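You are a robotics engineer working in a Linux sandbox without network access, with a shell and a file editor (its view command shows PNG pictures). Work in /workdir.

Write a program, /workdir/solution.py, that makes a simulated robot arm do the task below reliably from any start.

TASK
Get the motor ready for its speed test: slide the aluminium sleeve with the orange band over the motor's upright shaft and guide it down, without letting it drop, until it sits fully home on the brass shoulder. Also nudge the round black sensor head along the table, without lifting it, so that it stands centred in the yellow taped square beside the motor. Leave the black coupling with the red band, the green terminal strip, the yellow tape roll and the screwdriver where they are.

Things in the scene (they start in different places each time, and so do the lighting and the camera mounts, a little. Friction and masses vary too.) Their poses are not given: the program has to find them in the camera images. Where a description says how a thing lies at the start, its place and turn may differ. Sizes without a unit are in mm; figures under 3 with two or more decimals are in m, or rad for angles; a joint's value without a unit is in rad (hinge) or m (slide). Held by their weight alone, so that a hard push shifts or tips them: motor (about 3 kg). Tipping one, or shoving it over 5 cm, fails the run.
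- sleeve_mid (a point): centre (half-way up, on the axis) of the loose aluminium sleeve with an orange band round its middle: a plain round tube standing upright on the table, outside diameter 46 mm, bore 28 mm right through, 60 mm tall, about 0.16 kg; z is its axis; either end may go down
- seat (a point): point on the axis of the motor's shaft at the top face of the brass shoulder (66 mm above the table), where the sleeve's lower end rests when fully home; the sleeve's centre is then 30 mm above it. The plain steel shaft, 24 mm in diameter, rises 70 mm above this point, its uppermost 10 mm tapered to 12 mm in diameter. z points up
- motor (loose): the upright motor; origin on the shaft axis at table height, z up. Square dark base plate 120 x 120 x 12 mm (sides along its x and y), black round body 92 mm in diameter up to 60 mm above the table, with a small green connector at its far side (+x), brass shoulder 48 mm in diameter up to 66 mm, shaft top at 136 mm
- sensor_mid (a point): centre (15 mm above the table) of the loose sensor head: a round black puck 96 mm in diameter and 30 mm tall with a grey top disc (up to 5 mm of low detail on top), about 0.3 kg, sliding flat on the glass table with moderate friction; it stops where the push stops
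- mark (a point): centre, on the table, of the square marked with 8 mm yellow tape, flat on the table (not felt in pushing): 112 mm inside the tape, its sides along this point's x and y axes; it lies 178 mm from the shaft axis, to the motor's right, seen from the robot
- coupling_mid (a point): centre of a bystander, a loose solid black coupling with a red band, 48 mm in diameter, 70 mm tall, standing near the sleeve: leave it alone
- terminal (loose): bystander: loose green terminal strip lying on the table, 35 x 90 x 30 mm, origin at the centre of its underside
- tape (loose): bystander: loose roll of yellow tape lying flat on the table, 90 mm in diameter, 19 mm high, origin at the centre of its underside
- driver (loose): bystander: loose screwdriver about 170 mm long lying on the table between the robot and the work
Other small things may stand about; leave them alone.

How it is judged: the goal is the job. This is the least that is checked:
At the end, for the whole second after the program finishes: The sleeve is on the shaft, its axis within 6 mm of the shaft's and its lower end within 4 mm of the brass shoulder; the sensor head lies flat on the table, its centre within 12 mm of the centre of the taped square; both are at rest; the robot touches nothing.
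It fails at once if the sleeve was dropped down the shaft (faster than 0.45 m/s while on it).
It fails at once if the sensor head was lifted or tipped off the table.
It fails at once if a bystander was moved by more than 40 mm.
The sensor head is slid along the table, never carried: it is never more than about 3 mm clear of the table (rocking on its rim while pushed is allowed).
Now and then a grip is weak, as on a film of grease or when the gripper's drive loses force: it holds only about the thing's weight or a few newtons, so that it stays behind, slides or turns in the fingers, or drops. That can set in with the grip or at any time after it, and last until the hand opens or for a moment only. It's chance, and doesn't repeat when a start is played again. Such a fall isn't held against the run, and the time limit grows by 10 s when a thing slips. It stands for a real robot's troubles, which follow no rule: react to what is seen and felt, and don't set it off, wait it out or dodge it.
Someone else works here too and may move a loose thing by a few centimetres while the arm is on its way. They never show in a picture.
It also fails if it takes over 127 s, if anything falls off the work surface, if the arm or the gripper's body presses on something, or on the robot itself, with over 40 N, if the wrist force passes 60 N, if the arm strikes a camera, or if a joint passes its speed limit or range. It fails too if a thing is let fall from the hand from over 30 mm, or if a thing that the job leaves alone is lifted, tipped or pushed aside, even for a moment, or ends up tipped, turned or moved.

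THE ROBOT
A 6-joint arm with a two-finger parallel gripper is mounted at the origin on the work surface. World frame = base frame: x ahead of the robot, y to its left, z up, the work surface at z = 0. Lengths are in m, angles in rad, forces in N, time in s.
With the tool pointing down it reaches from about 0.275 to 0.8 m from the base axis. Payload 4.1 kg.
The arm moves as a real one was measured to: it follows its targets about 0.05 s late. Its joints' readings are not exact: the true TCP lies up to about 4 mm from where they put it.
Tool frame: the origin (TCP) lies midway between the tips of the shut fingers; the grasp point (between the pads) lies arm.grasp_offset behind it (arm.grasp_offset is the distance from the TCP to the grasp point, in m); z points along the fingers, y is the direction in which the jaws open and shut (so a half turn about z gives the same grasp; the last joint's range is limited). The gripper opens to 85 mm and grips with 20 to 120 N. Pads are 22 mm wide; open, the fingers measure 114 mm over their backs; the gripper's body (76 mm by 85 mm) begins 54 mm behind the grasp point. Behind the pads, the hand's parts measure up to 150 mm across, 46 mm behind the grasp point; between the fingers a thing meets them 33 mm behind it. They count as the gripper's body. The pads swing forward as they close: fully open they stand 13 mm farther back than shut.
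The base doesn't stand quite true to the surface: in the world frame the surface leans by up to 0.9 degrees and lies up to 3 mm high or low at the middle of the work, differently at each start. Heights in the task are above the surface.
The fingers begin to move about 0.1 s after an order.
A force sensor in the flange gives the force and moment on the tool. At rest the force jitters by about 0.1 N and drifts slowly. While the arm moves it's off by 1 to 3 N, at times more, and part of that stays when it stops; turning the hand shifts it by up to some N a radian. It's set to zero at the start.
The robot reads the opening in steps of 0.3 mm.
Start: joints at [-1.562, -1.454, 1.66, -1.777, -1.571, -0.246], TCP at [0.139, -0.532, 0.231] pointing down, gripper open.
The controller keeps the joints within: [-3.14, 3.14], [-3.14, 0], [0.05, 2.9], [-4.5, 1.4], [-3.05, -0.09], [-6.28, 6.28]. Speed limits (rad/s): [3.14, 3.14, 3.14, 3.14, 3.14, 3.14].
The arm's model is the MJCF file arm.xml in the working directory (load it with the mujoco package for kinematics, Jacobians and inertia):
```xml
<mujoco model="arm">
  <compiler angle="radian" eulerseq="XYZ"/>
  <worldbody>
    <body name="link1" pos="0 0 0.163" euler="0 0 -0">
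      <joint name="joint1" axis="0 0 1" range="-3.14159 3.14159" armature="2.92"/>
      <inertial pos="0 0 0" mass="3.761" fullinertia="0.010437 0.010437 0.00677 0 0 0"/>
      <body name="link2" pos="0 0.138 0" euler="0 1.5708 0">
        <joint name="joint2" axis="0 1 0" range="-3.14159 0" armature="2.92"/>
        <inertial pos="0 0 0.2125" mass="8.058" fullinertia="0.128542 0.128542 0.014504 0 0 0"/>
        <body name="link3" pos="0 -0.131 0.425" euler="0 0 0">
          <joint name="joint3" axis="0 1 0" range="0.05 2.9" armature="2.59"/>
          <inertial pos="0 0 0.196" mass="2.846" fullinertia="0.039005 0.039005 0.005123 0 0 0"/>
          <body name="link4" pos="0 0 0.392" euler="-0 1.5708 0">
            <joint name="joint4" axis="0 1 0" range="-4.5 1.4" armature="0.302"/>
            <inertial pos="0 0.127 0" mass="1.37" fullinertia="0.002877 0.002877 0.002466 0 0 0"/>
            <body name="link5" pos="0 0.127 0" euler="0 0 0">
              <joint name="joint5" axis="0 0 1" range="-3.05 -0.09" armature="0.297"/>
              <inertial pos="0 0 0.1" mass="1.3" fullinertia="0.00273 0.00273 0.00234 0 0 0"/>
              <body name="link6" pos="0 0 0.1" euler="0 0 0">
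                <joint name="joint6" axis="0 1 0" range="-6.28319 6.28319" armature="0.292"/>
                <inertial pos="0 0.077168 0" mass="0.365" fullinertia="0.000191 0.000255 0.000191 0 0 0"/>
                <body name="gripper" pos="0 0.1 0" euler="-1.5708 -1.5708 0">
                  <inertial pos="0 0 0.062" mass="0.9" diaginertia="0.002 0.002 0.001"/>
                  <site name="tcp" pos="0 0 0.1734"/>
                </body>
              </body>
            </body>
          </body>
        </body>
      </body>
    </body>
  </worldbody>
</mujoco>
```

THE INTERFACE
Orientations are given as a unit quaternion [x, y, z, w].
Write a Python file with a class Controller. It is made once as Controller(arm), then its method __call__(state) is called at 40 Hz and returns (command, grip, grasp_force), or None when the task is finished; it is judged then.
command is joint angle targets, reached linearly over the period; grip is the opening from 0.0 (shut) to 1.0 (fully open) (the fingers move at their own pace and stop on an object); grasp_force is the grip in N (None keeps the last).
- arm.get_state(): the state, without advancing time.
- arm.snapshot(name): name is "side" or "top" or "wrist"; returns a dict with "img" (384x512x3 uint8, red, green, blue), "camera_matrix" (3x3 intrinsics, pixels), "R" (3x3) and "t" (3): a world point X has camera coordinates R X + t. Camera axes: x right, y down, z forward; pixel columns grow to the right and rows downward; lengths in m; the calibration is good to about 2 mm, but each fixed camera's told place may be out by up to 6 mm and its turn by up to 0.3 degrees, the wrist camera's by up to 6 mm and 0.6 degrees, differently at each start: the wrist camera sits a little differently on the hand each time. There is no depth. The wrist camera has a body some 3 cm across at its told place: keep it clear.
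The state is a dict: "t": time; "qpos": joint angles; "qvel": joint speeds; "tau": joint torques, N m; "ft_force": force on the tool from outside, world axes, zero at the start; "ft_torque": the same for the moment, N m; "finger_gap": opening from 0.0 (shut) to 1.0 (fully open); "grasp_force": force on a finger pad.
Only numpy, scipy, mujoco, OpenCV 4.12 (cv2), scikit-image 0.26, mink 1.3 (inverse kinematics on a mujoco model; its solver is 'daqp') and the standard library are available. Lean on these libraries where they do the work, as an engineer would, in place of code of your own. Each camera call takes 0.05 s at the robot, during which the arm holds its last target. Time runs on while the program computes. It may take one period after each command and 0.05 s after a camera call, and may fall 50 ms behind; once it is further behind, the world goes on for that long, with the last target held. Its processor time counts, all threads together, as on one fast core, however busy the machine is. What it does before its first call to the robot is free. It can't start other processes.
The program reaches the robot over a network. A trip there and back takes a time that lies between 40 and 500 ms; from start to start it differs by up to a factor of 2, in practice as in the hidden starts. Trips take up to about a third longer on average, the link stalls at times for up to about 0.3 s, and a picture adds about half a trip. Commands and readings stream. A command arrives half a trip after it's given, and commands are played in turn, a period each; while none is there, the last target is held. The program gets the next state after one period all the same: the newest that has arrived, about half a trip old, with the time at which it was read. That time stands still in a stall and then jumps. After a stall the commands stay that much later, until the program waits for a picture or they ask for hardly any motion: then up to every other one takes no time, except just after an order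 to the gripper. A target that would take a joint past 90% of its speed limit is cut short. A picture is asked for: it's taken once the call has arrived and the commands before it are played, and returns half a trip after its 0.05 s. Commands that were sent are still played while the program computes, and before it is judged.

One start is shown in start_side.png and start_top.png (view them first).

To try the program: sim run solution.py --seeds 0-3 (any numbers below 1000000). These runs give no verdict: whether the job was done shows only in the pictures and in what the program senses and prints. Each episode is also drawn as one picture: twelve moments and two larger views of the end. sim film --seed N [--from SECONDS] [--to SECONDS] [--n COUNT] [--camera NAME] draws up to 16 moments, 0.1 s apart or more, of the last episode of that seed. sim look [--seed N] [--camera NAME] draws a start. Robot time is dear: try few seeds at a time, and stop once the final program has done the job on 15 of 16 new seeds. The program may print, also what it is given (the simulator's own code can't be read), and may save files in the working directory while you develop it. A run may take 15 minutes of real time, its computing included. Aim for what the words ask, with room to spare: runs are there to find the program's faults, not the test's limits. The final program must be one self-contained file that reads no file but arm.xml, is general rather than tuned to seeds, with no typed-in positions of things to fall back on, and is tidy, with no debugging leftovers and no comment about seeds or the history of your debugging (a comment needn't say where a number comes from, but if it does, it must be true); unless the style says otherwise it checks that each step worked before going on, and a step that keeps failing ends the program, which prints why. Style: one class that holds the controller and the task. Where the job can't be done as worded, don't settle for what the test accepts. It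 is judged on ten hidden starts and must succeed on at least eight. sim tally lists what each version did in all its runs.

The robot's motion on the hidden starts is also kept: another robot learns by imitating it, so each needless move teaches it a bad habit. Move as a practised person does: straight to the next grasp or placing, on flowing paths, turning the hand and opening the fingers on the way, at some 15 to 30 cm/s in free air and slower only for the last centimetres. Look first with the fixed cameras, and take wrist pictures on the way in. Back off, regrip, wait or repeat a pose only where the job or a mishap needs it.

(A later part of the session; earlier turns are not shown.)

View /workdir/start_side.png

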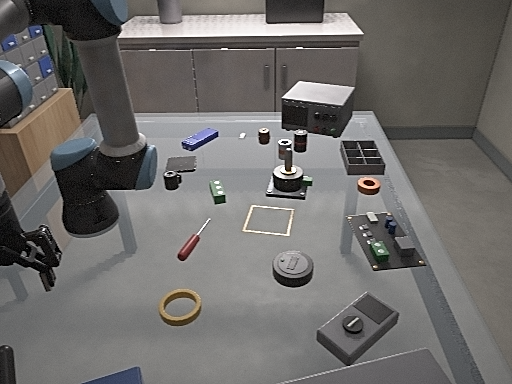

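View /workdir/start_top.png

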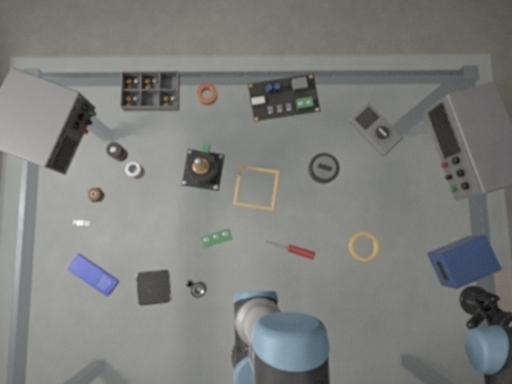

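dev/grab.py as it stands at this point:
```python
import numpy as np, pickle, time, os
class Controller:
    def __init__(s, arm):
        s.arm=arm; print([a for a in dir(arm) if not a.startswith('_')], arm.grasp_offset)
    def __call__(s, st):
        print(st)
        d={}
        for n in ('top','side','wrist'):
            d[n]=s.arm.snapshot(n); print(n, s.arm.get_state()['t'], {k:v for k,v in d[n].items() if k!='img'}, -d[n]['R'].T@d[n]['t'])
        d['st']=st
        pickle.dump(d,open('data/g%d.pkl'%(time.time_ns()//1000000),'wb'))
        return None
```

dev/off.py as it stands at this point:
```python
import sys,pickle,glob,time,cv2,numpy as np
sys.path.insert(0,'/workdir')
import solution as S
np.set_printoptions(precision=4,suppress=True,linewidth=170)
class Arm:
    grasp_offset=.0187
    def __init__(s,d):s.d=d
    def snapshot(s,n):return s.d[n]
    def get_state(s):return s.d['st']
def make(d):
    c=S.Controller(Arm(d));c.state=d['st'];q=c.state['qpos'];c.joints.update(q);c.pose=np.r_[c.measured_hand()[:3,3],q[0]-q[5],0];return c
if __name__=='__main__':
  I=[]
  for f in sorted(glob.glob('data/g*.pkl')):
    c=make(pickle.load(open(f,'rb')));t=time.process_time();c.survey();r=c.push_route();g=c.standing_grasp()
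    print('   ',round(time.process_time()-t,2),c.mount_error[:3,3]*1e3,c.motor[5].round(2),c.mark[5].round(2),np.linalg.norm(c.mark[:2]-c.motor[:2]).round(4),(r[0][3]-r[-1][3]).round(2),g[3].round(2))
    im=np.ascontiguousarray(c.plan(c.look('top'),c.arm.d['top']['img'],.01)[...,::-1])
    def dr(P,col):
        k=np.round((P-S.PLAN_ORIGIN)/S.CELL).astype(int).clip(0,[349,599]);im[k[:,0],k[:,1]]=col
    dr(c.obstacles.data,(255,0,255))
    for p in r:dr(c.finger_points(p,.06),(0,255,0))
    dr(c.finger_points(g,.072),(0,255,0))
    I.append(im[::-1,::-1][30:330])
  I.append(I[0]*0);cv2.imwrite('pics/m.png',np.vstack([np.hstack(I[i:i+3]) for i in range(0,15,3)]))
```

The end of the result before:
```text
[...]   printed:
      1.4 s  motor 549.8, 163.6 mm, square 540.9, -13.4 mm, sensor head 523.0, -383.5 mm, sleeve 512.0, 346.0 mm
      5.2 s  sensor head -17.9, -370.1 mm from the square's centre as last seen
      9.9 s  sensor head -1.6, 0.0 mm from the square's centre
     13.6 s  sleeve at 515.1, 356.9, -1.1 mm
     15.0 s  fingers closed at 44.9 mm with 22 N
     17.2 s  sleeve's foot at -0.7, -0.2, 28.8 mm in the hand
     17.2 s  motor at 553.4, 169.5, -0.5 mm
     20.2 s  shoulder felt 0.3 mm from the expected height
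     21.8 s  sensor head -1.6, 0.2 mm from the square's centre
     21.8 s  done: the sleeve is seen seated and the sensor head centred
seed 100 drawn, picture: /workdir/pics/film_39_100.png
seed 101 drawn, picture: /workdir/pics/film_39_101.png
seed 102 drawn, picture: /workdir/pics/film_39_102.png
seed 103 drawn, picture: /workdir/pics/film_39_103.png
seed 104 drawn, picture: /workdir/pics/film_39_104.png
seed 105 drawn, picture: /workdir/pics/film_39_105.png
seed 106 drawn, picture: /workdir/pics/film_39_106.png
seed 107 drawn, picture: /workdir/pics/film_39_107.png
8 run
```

```bash
cd /workdir; python - <<'E'
import cv2,numpy as np
I=[cv2.imread(f'pics/film_39_{s}.png')[675:] for s in range(100,108)]
cv2.imwrite('pics/m.png',cv2.resize(np.vstack([np.hstack(I[i:i+2]) for i in range(0,8,2)]),None,fx=.8,fy=.8,interpolation=cv2.INTER_AREA))
E
sim film --seed 102 --from 5.8 --to 7.8 --n 6 --camera side; sim film --seed 102 --from 0 --to 26.2 --n 2 --camera side; sim film --seed 102 --from 0 --to 26.2 --n 2 --camera top
```

View /workdir/pics/m.png

```text
picture: /workdir/pics/part_0_102.png
picture: /workdir/pics/part_1_102.png
picture: /workdir/pics/part_2_102.png
```

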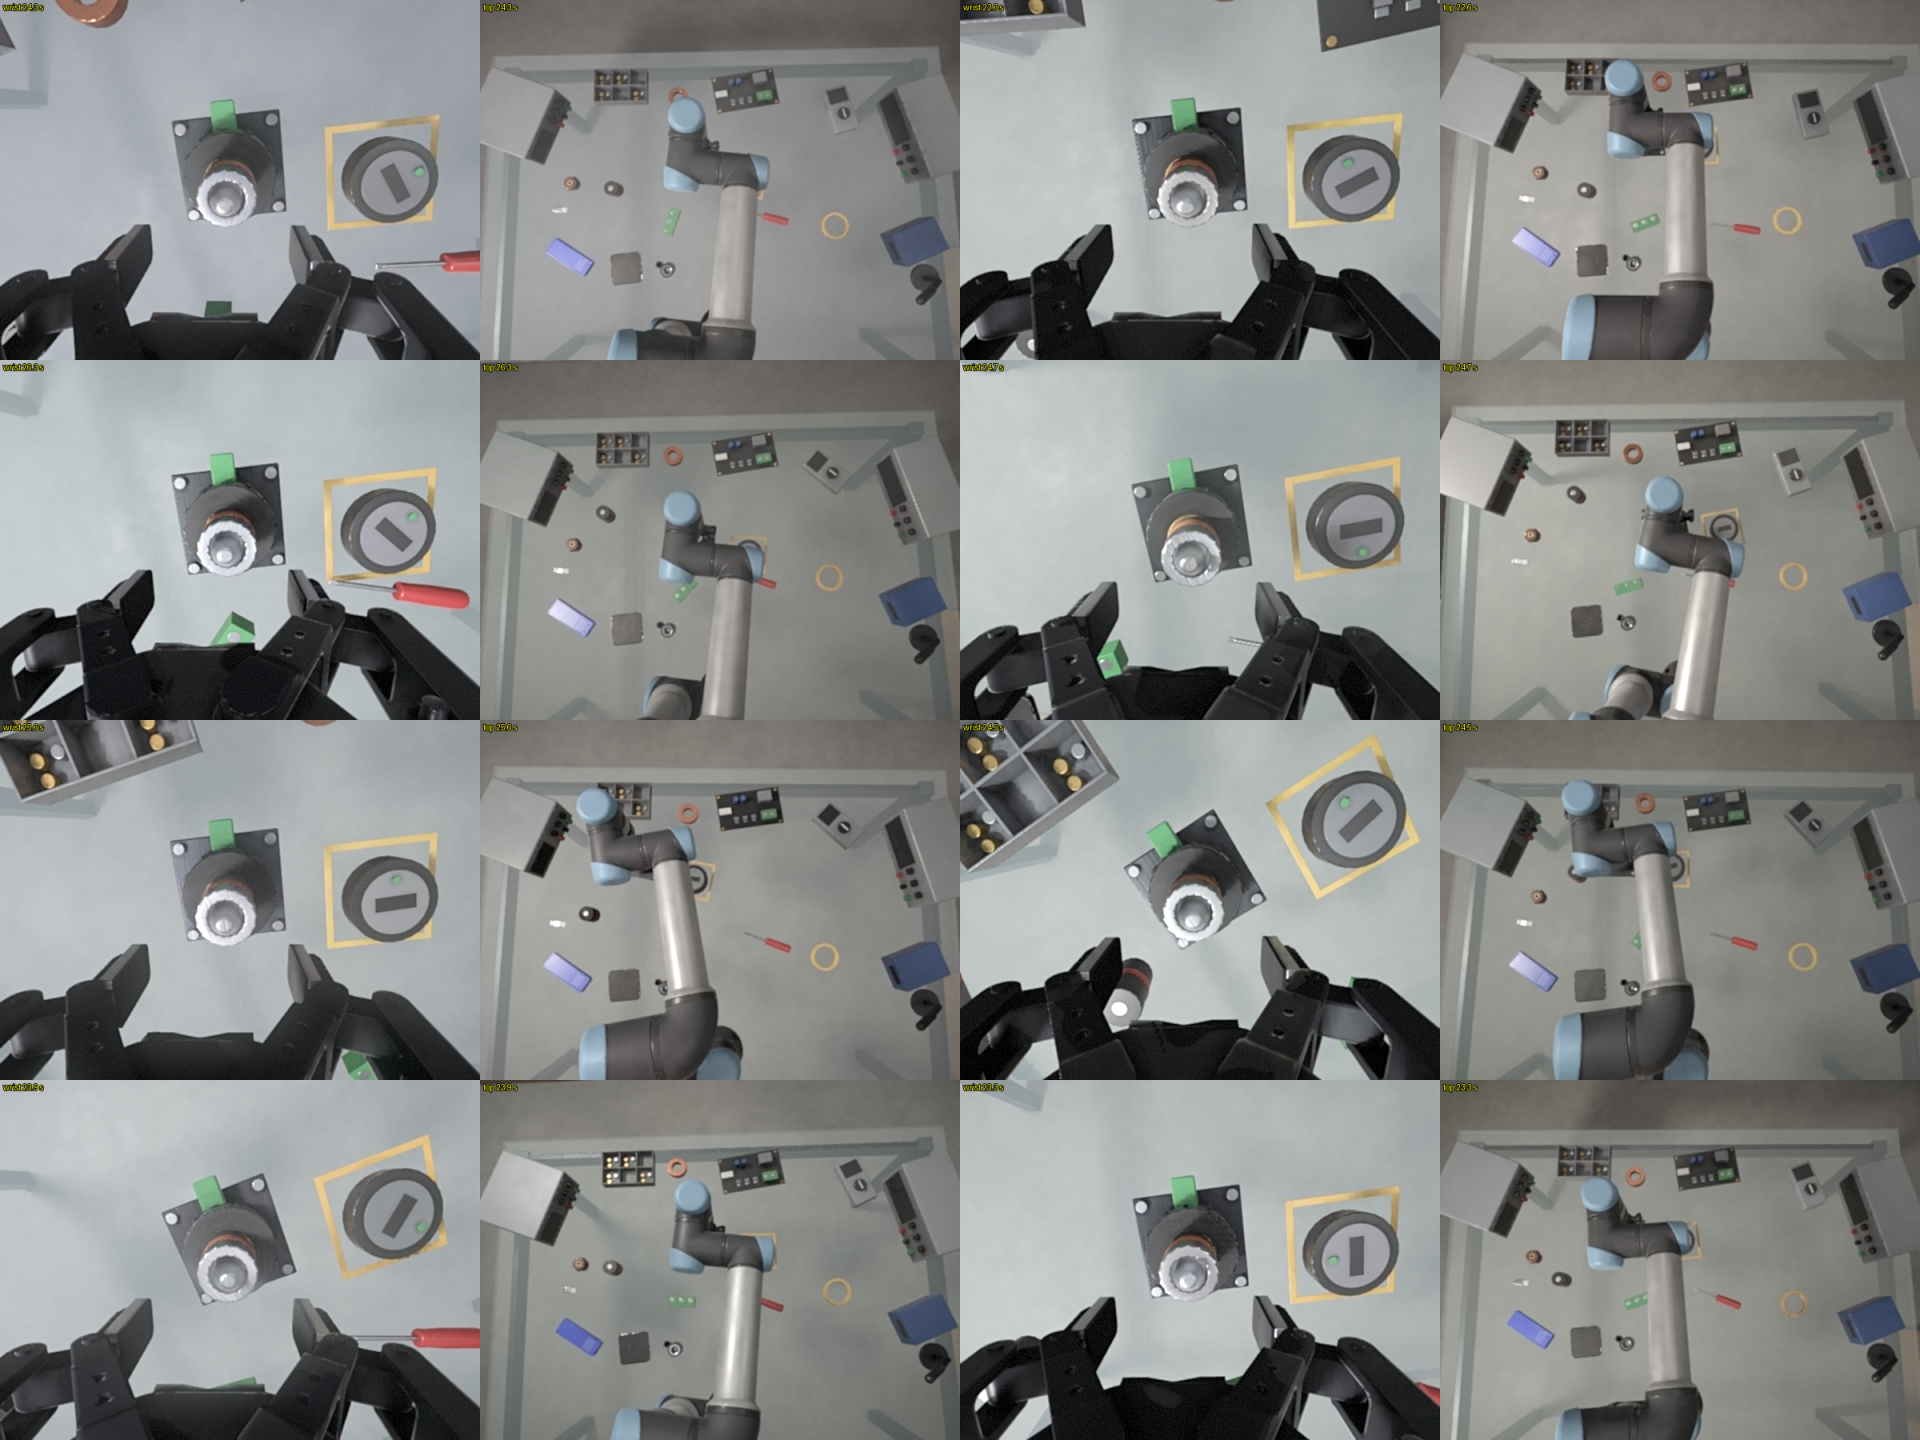

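```bash
cd /workdir; cat > dev/diff.py <<'E'
import subprocess,sys,cv2,numpy as np,re
out=[]
for s in sys.argv[1:]:
    row=[]
    for cam in('top','side'):
        p=subprocess.run(f'sim film --seed {s} --n 2 --camera {cam}',shell=True,capture_output=True,text=True).stdout.split()[-1]
        im=cv2.imread(p);h,w=im.shape[:2]
        a,b=(cv2.GaussianBlur(x.astype(np.float32),(0,0),.8) for x in(im[:,:h*4//3],im[:,h*4//3:2*(h*4//3)]))
        d=np.abs(a-b*np.median(a/(b+1))).max(2);v=a*.6;v[d>22]=(0,0,255);row.append(cv2.resize(v,(480,360)))
    out.append(np.hstack(row))
cv2.imwrite('pics/m.png',np.vstack([np.hstack(out[i:i+2]) for i in range(0,len(out),2)]))
E
python dev/diff.py $(seq 100 107)
mkdir -p data/old; mv data/g*.pkl data/old; sim run dev/grab.py --seeds 300-319 >/dev/null
cat > dev/t3.py <<'E'
from off import *
I=[]
for f in sorted(glob.glob('data/g*.pkl'))+sorted(glob.glob('data/old/g*.pkl')):
    c=make(pickle.load(open(f,'rb')));c.say=lambda t:0;op=c.peak;M=[];Q=[];of=c.fit
    def pk(sc):
        xy,v=op(sc);s2=sc.copy();k=((xy-S.PLAN_ORIGIN)/S.CELL).round().astype(int);cv2.circle(s2,(int(k[1]),int(k[0])),20,-9,-1);M.append('%.2f/%.2f'%(v,s2.max()));return xy,v
    def fit(*a,**k):r=of(*a,**k);Q.append(round(float(r[1]),2));return r
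    c.peak=pk;c.fit=fit;c.survey();r=c.push_route();g=c.standing_grasp()
    cen=np.array([p[:2]+S.PUCK_LEAD*c.heading(p[3]) for p in r[1:]])
    print(M,Q,'bend %.2f puck room %d finger %d | grasp yaw %.2f room %d'%(r[0][3]-r[-1][3],(c.clearance(cen)-.048)*1e3,c.clearance(np.vstack([c.finger_points(p,.06) for p in r]))*1e3,g[3],c.clearance(c.finger_points(g,.072))*1e3))
    im=np.ascontiguousarray(c.plan(c.look('top'),c.arm.d['top']['img'],.01)[...,::-1])
    def dr(P,col):
        k=np.round((P-S.PLAN_ORIGIN)/S.CELL).astype(int).clip(0,[349,599]);im[k[:,0],k[:,1]]=col
    dr(c.obstacles.data[::3],(255,0,255))
    for p in r:dr(c.finger_points(p,.06),(0,255,0))
    for a in(0,.002):dr(c.finger_points(g,.072)+a,(0,255,0))
    I.append(im[::-1,::-1][50:290,30:560])
cv2.imwrite('pics/m2.png',np.vstack([np.hstack(I[i:i+3]) for i in range(0,21,3)]))
E
python dev/t3.py
```

View /workdir/pics/m.png

View /workdir/pics/m2.png

```text
['0.36/0.11', '0.41/0.03', '0.34/0.21'] [0.95, 0.99, 0.96, 1.0] bend 0.00 puck room 7 finger 67 | grasp yaw -0.21 room 52
['0.39/0.10', '0.40/0.03', '0.38/0.21'] [0.97, 0.99, 1.0, 1.0] bend 0.00 puck room 51 finger 59 | grasp yaw -0.06 room 35
['0.34/0.09', '0.43/0.04', '0.34/0.21'] [1.0, 0.99, 0.71, 1.0] bend -0.00 puck room 62 finger 91 | grasp yaw 0.00 room 53
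['0.40/0.14', '0.47/0.03', '0.34/0.20'] [1.0, 1.0, 0.99, 1.0] bend -0.00 puck room 61 finger 62 | grasp yaw -0.21 room 94
['0.32/0.09', '0.37/0.02', '0.30/0.20'] [0.99, 0.98, 0.97, 1.0] bend 0.00 puck room -15 finger 0 | grasp yaw -0.03 room 28
['0.44/0.15', '0.41/0.04', '0.32/0.20'] [0.92, 0.93, 0.99, 1.0] bend -0.00 puck room 12 finger 15 | grasp yaw -0.07 room 57
['0.35/0.07', '0.38/0.03', '0.28/0.20'] [1.0, 0.98, 0.97, 1.0] bend 0.00 puck room 41 finger 59 | grasp yaw 0.00 room 59
['0.35/0.12', '0.38/0.04', '0.28/0.20'] [1.0, 0.92, 1.0, 1.0] bend 0.34 puck room 30 finger 8 | grasp yaw 0.00 room 44
['0.37/0.11', '0.39/0.04', '0.31/0.20'] [0.97, 0.96, 0.86, 0.98] bend 0.00 puck room 5 finger 73 | grasp yaw -0.03 room 43
['0.37/0.13', '0.44/0.05', '0.33/0.21'] [1.0, 0.99, 0.99, 1.0] bend 0.00 puck room 56 finger 57 | grasp yaw -0.09 room 98
['0.31/0.15', '0.38/0.05', '0.31/0.20'] [1.0, 0.95, 1.0, 1.0] bend 0.00 puck room 25 finger 28 | grasp yaw 0.00 room 35
['0.34/0.10', '0.45/0.04', '0.28/0.20'] [1.0, 0.96, 0.99, 1.0] bend 0.00 puck room 31 finger 14 | grasp yaw 0.00 room 41
['0.38/0.12', '0.45/0.03', '0.31/0.21'] [1.0, 0.94, 0.99, 1.0] bend -0.00 puck room 60 finger 47 | grasp yaw -0.33 room 72
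['0.41/0.08', '0.48/0.06', '0.30/0.21'] [0.95, 0.95, 1.0, 1.0] bend 0.00 puck room 58 finger 39 | grasp yaw 0.26 room 26
['0.42/0.13', '0.35/0.06', '0.38/0.21'] [0.96, 0.99, 0.99, 1.0] bend 0.00 puck room 35 finger 49 | grasp yaw -0.19 room 25
['0.37/0.14', '0.45/0.04', '0.33/0.21'] [1.0, 0.99, 0.98, 1.0] bend 0.00 puck room 59 finger 68 | grasp yaw 0.00 room 28
['0.35/0.12', '0.37/0.02', '0.31/0.16'] [1.0, 0.93, 1.0, 1.0] bend -0.00 puck room 61 finger 59 | grasp yaw 0.52 room 22
['0.41/0.14', '0.41/0.03', '0.38/0.21'] [1.0, 0.91, 0.99, 1.0] bend 0.00 puck room 46 finger 34 | grasp yaw -0.08 room 106
['0.40/0.11', '0.38/0.03', '0.24/0.20'] [1.0, 1.0, 0.99, 1.0] bend 0.00 puck room 60 finger 29 | grasp yaw -0.29 room 81
['0.36/0.12', '0.43/0.04', '0.36/0.21'] [1.0, 0.9, 0.99, 1.0] bend 0.00 puck room 43 finger 45 | grasp yaw -0.21 room 64
['0.38/0.11', '0.46/0.03', '0.37/0.21'] [1.0, 0.98, 0.98, 1.0] bend -0.00 puck room 61 finger 70 | grasp yaw -0.34 room 29
['0.36/0.12', '0.41/0.05', '0.35/0.22'] [1.0, 0.93, 1.0, 1.0] bend 0.00 puck room 61 finger 93 | grasp yaw 0.00 room 80
['0.39/0.13', '0.41/0.03', '0.30/0.20'] [1.0, 0.99, 0.99, 1.0] bend 0.00 puck room 45 finger 42 | grasp yaw -0.30 room 68
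['0.43/0.16', '0.43/0.03', '0.35/0.21'] [1.0, 0.95, 0.74, 1.0] bend 0.00 puck room 62 finger 70 | grasp yaw -0.05 room 105
['0.45/0.15', '0.46/0.04', '0.36/0.20'] [1.0, 0.98, 0.99, 1.0] bend -0.00 puck room 50 finger 21 | grasp yaw -0.30 room 52
['0.36/0.18', '0.40/0.04', '0.35/0.21'] [1.0, 0.99, 0.98, 1.0] bend -0.00 puck room 53 finger 55 | grasp yaw 0.32 room 29
['0.39/0.14', '0.46/0.03', '0.29/0.20'] [0.95, 1.0, 1.0, 1.0] bend -0.00 puck room 61 finger 47 | grasp yaw -0.22 room 29
['0.30/0.13', '0.39/0.03', '0.39/0.21'] [1.0, 1.0, 0.98, 1.0] bend 0.00 puck room 62 finger 133 | grasp yaw -0.15 room 62
['0.35/0.12', '0.48/0.02', '0.28/0.20'] [1.0, 0.95, 1.0, 1.0] bend -0.00 puck room 61 finger 59 | grasp yaw 0.00 room 106
['0.39/0.11', '0.41/0.04', '0.27/0.20'] [1.0, 0.96, 0.99, 1.0] bend 0.00 puck room 61 finger 68 | grasp yaw 0.00 room 27
['0.41/0.11', '0.45/0.03', '0.27/0.18'] [1.0, 1.0, 0.78, 1.0] bend -0.00 puck room 61 finger 54 | grasp yaw -0.67 room 19
['0.40/0.10', '0.46/0.03', '0.28/0.20'] [1.0, 0.94, 0.9, 1.0] bend 0.00 puck room 9 finger 28 | grasp yaw -0.06 room 19
['0.39/0.18', '0.46/0.03', '0.39/0.21'] [1.0, 0.96, 1.0, 1.0] bend -0.00 puck room 29 finger 12 | grasp yaw -0.25 room 69
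['0.39/0.14', '0.39/0.03', '0.38/0.21'] [0.96, 0.98, 0.99, 1.0] bend 0.00 puck room 47 finger 15 | grasp yaw -0.21 room 24
[ WARN:0@11.158] global loadsave.cpp:1063 imwrite_ Unsupported depth image for selected encoder is fallbacked to CV_8U.
```

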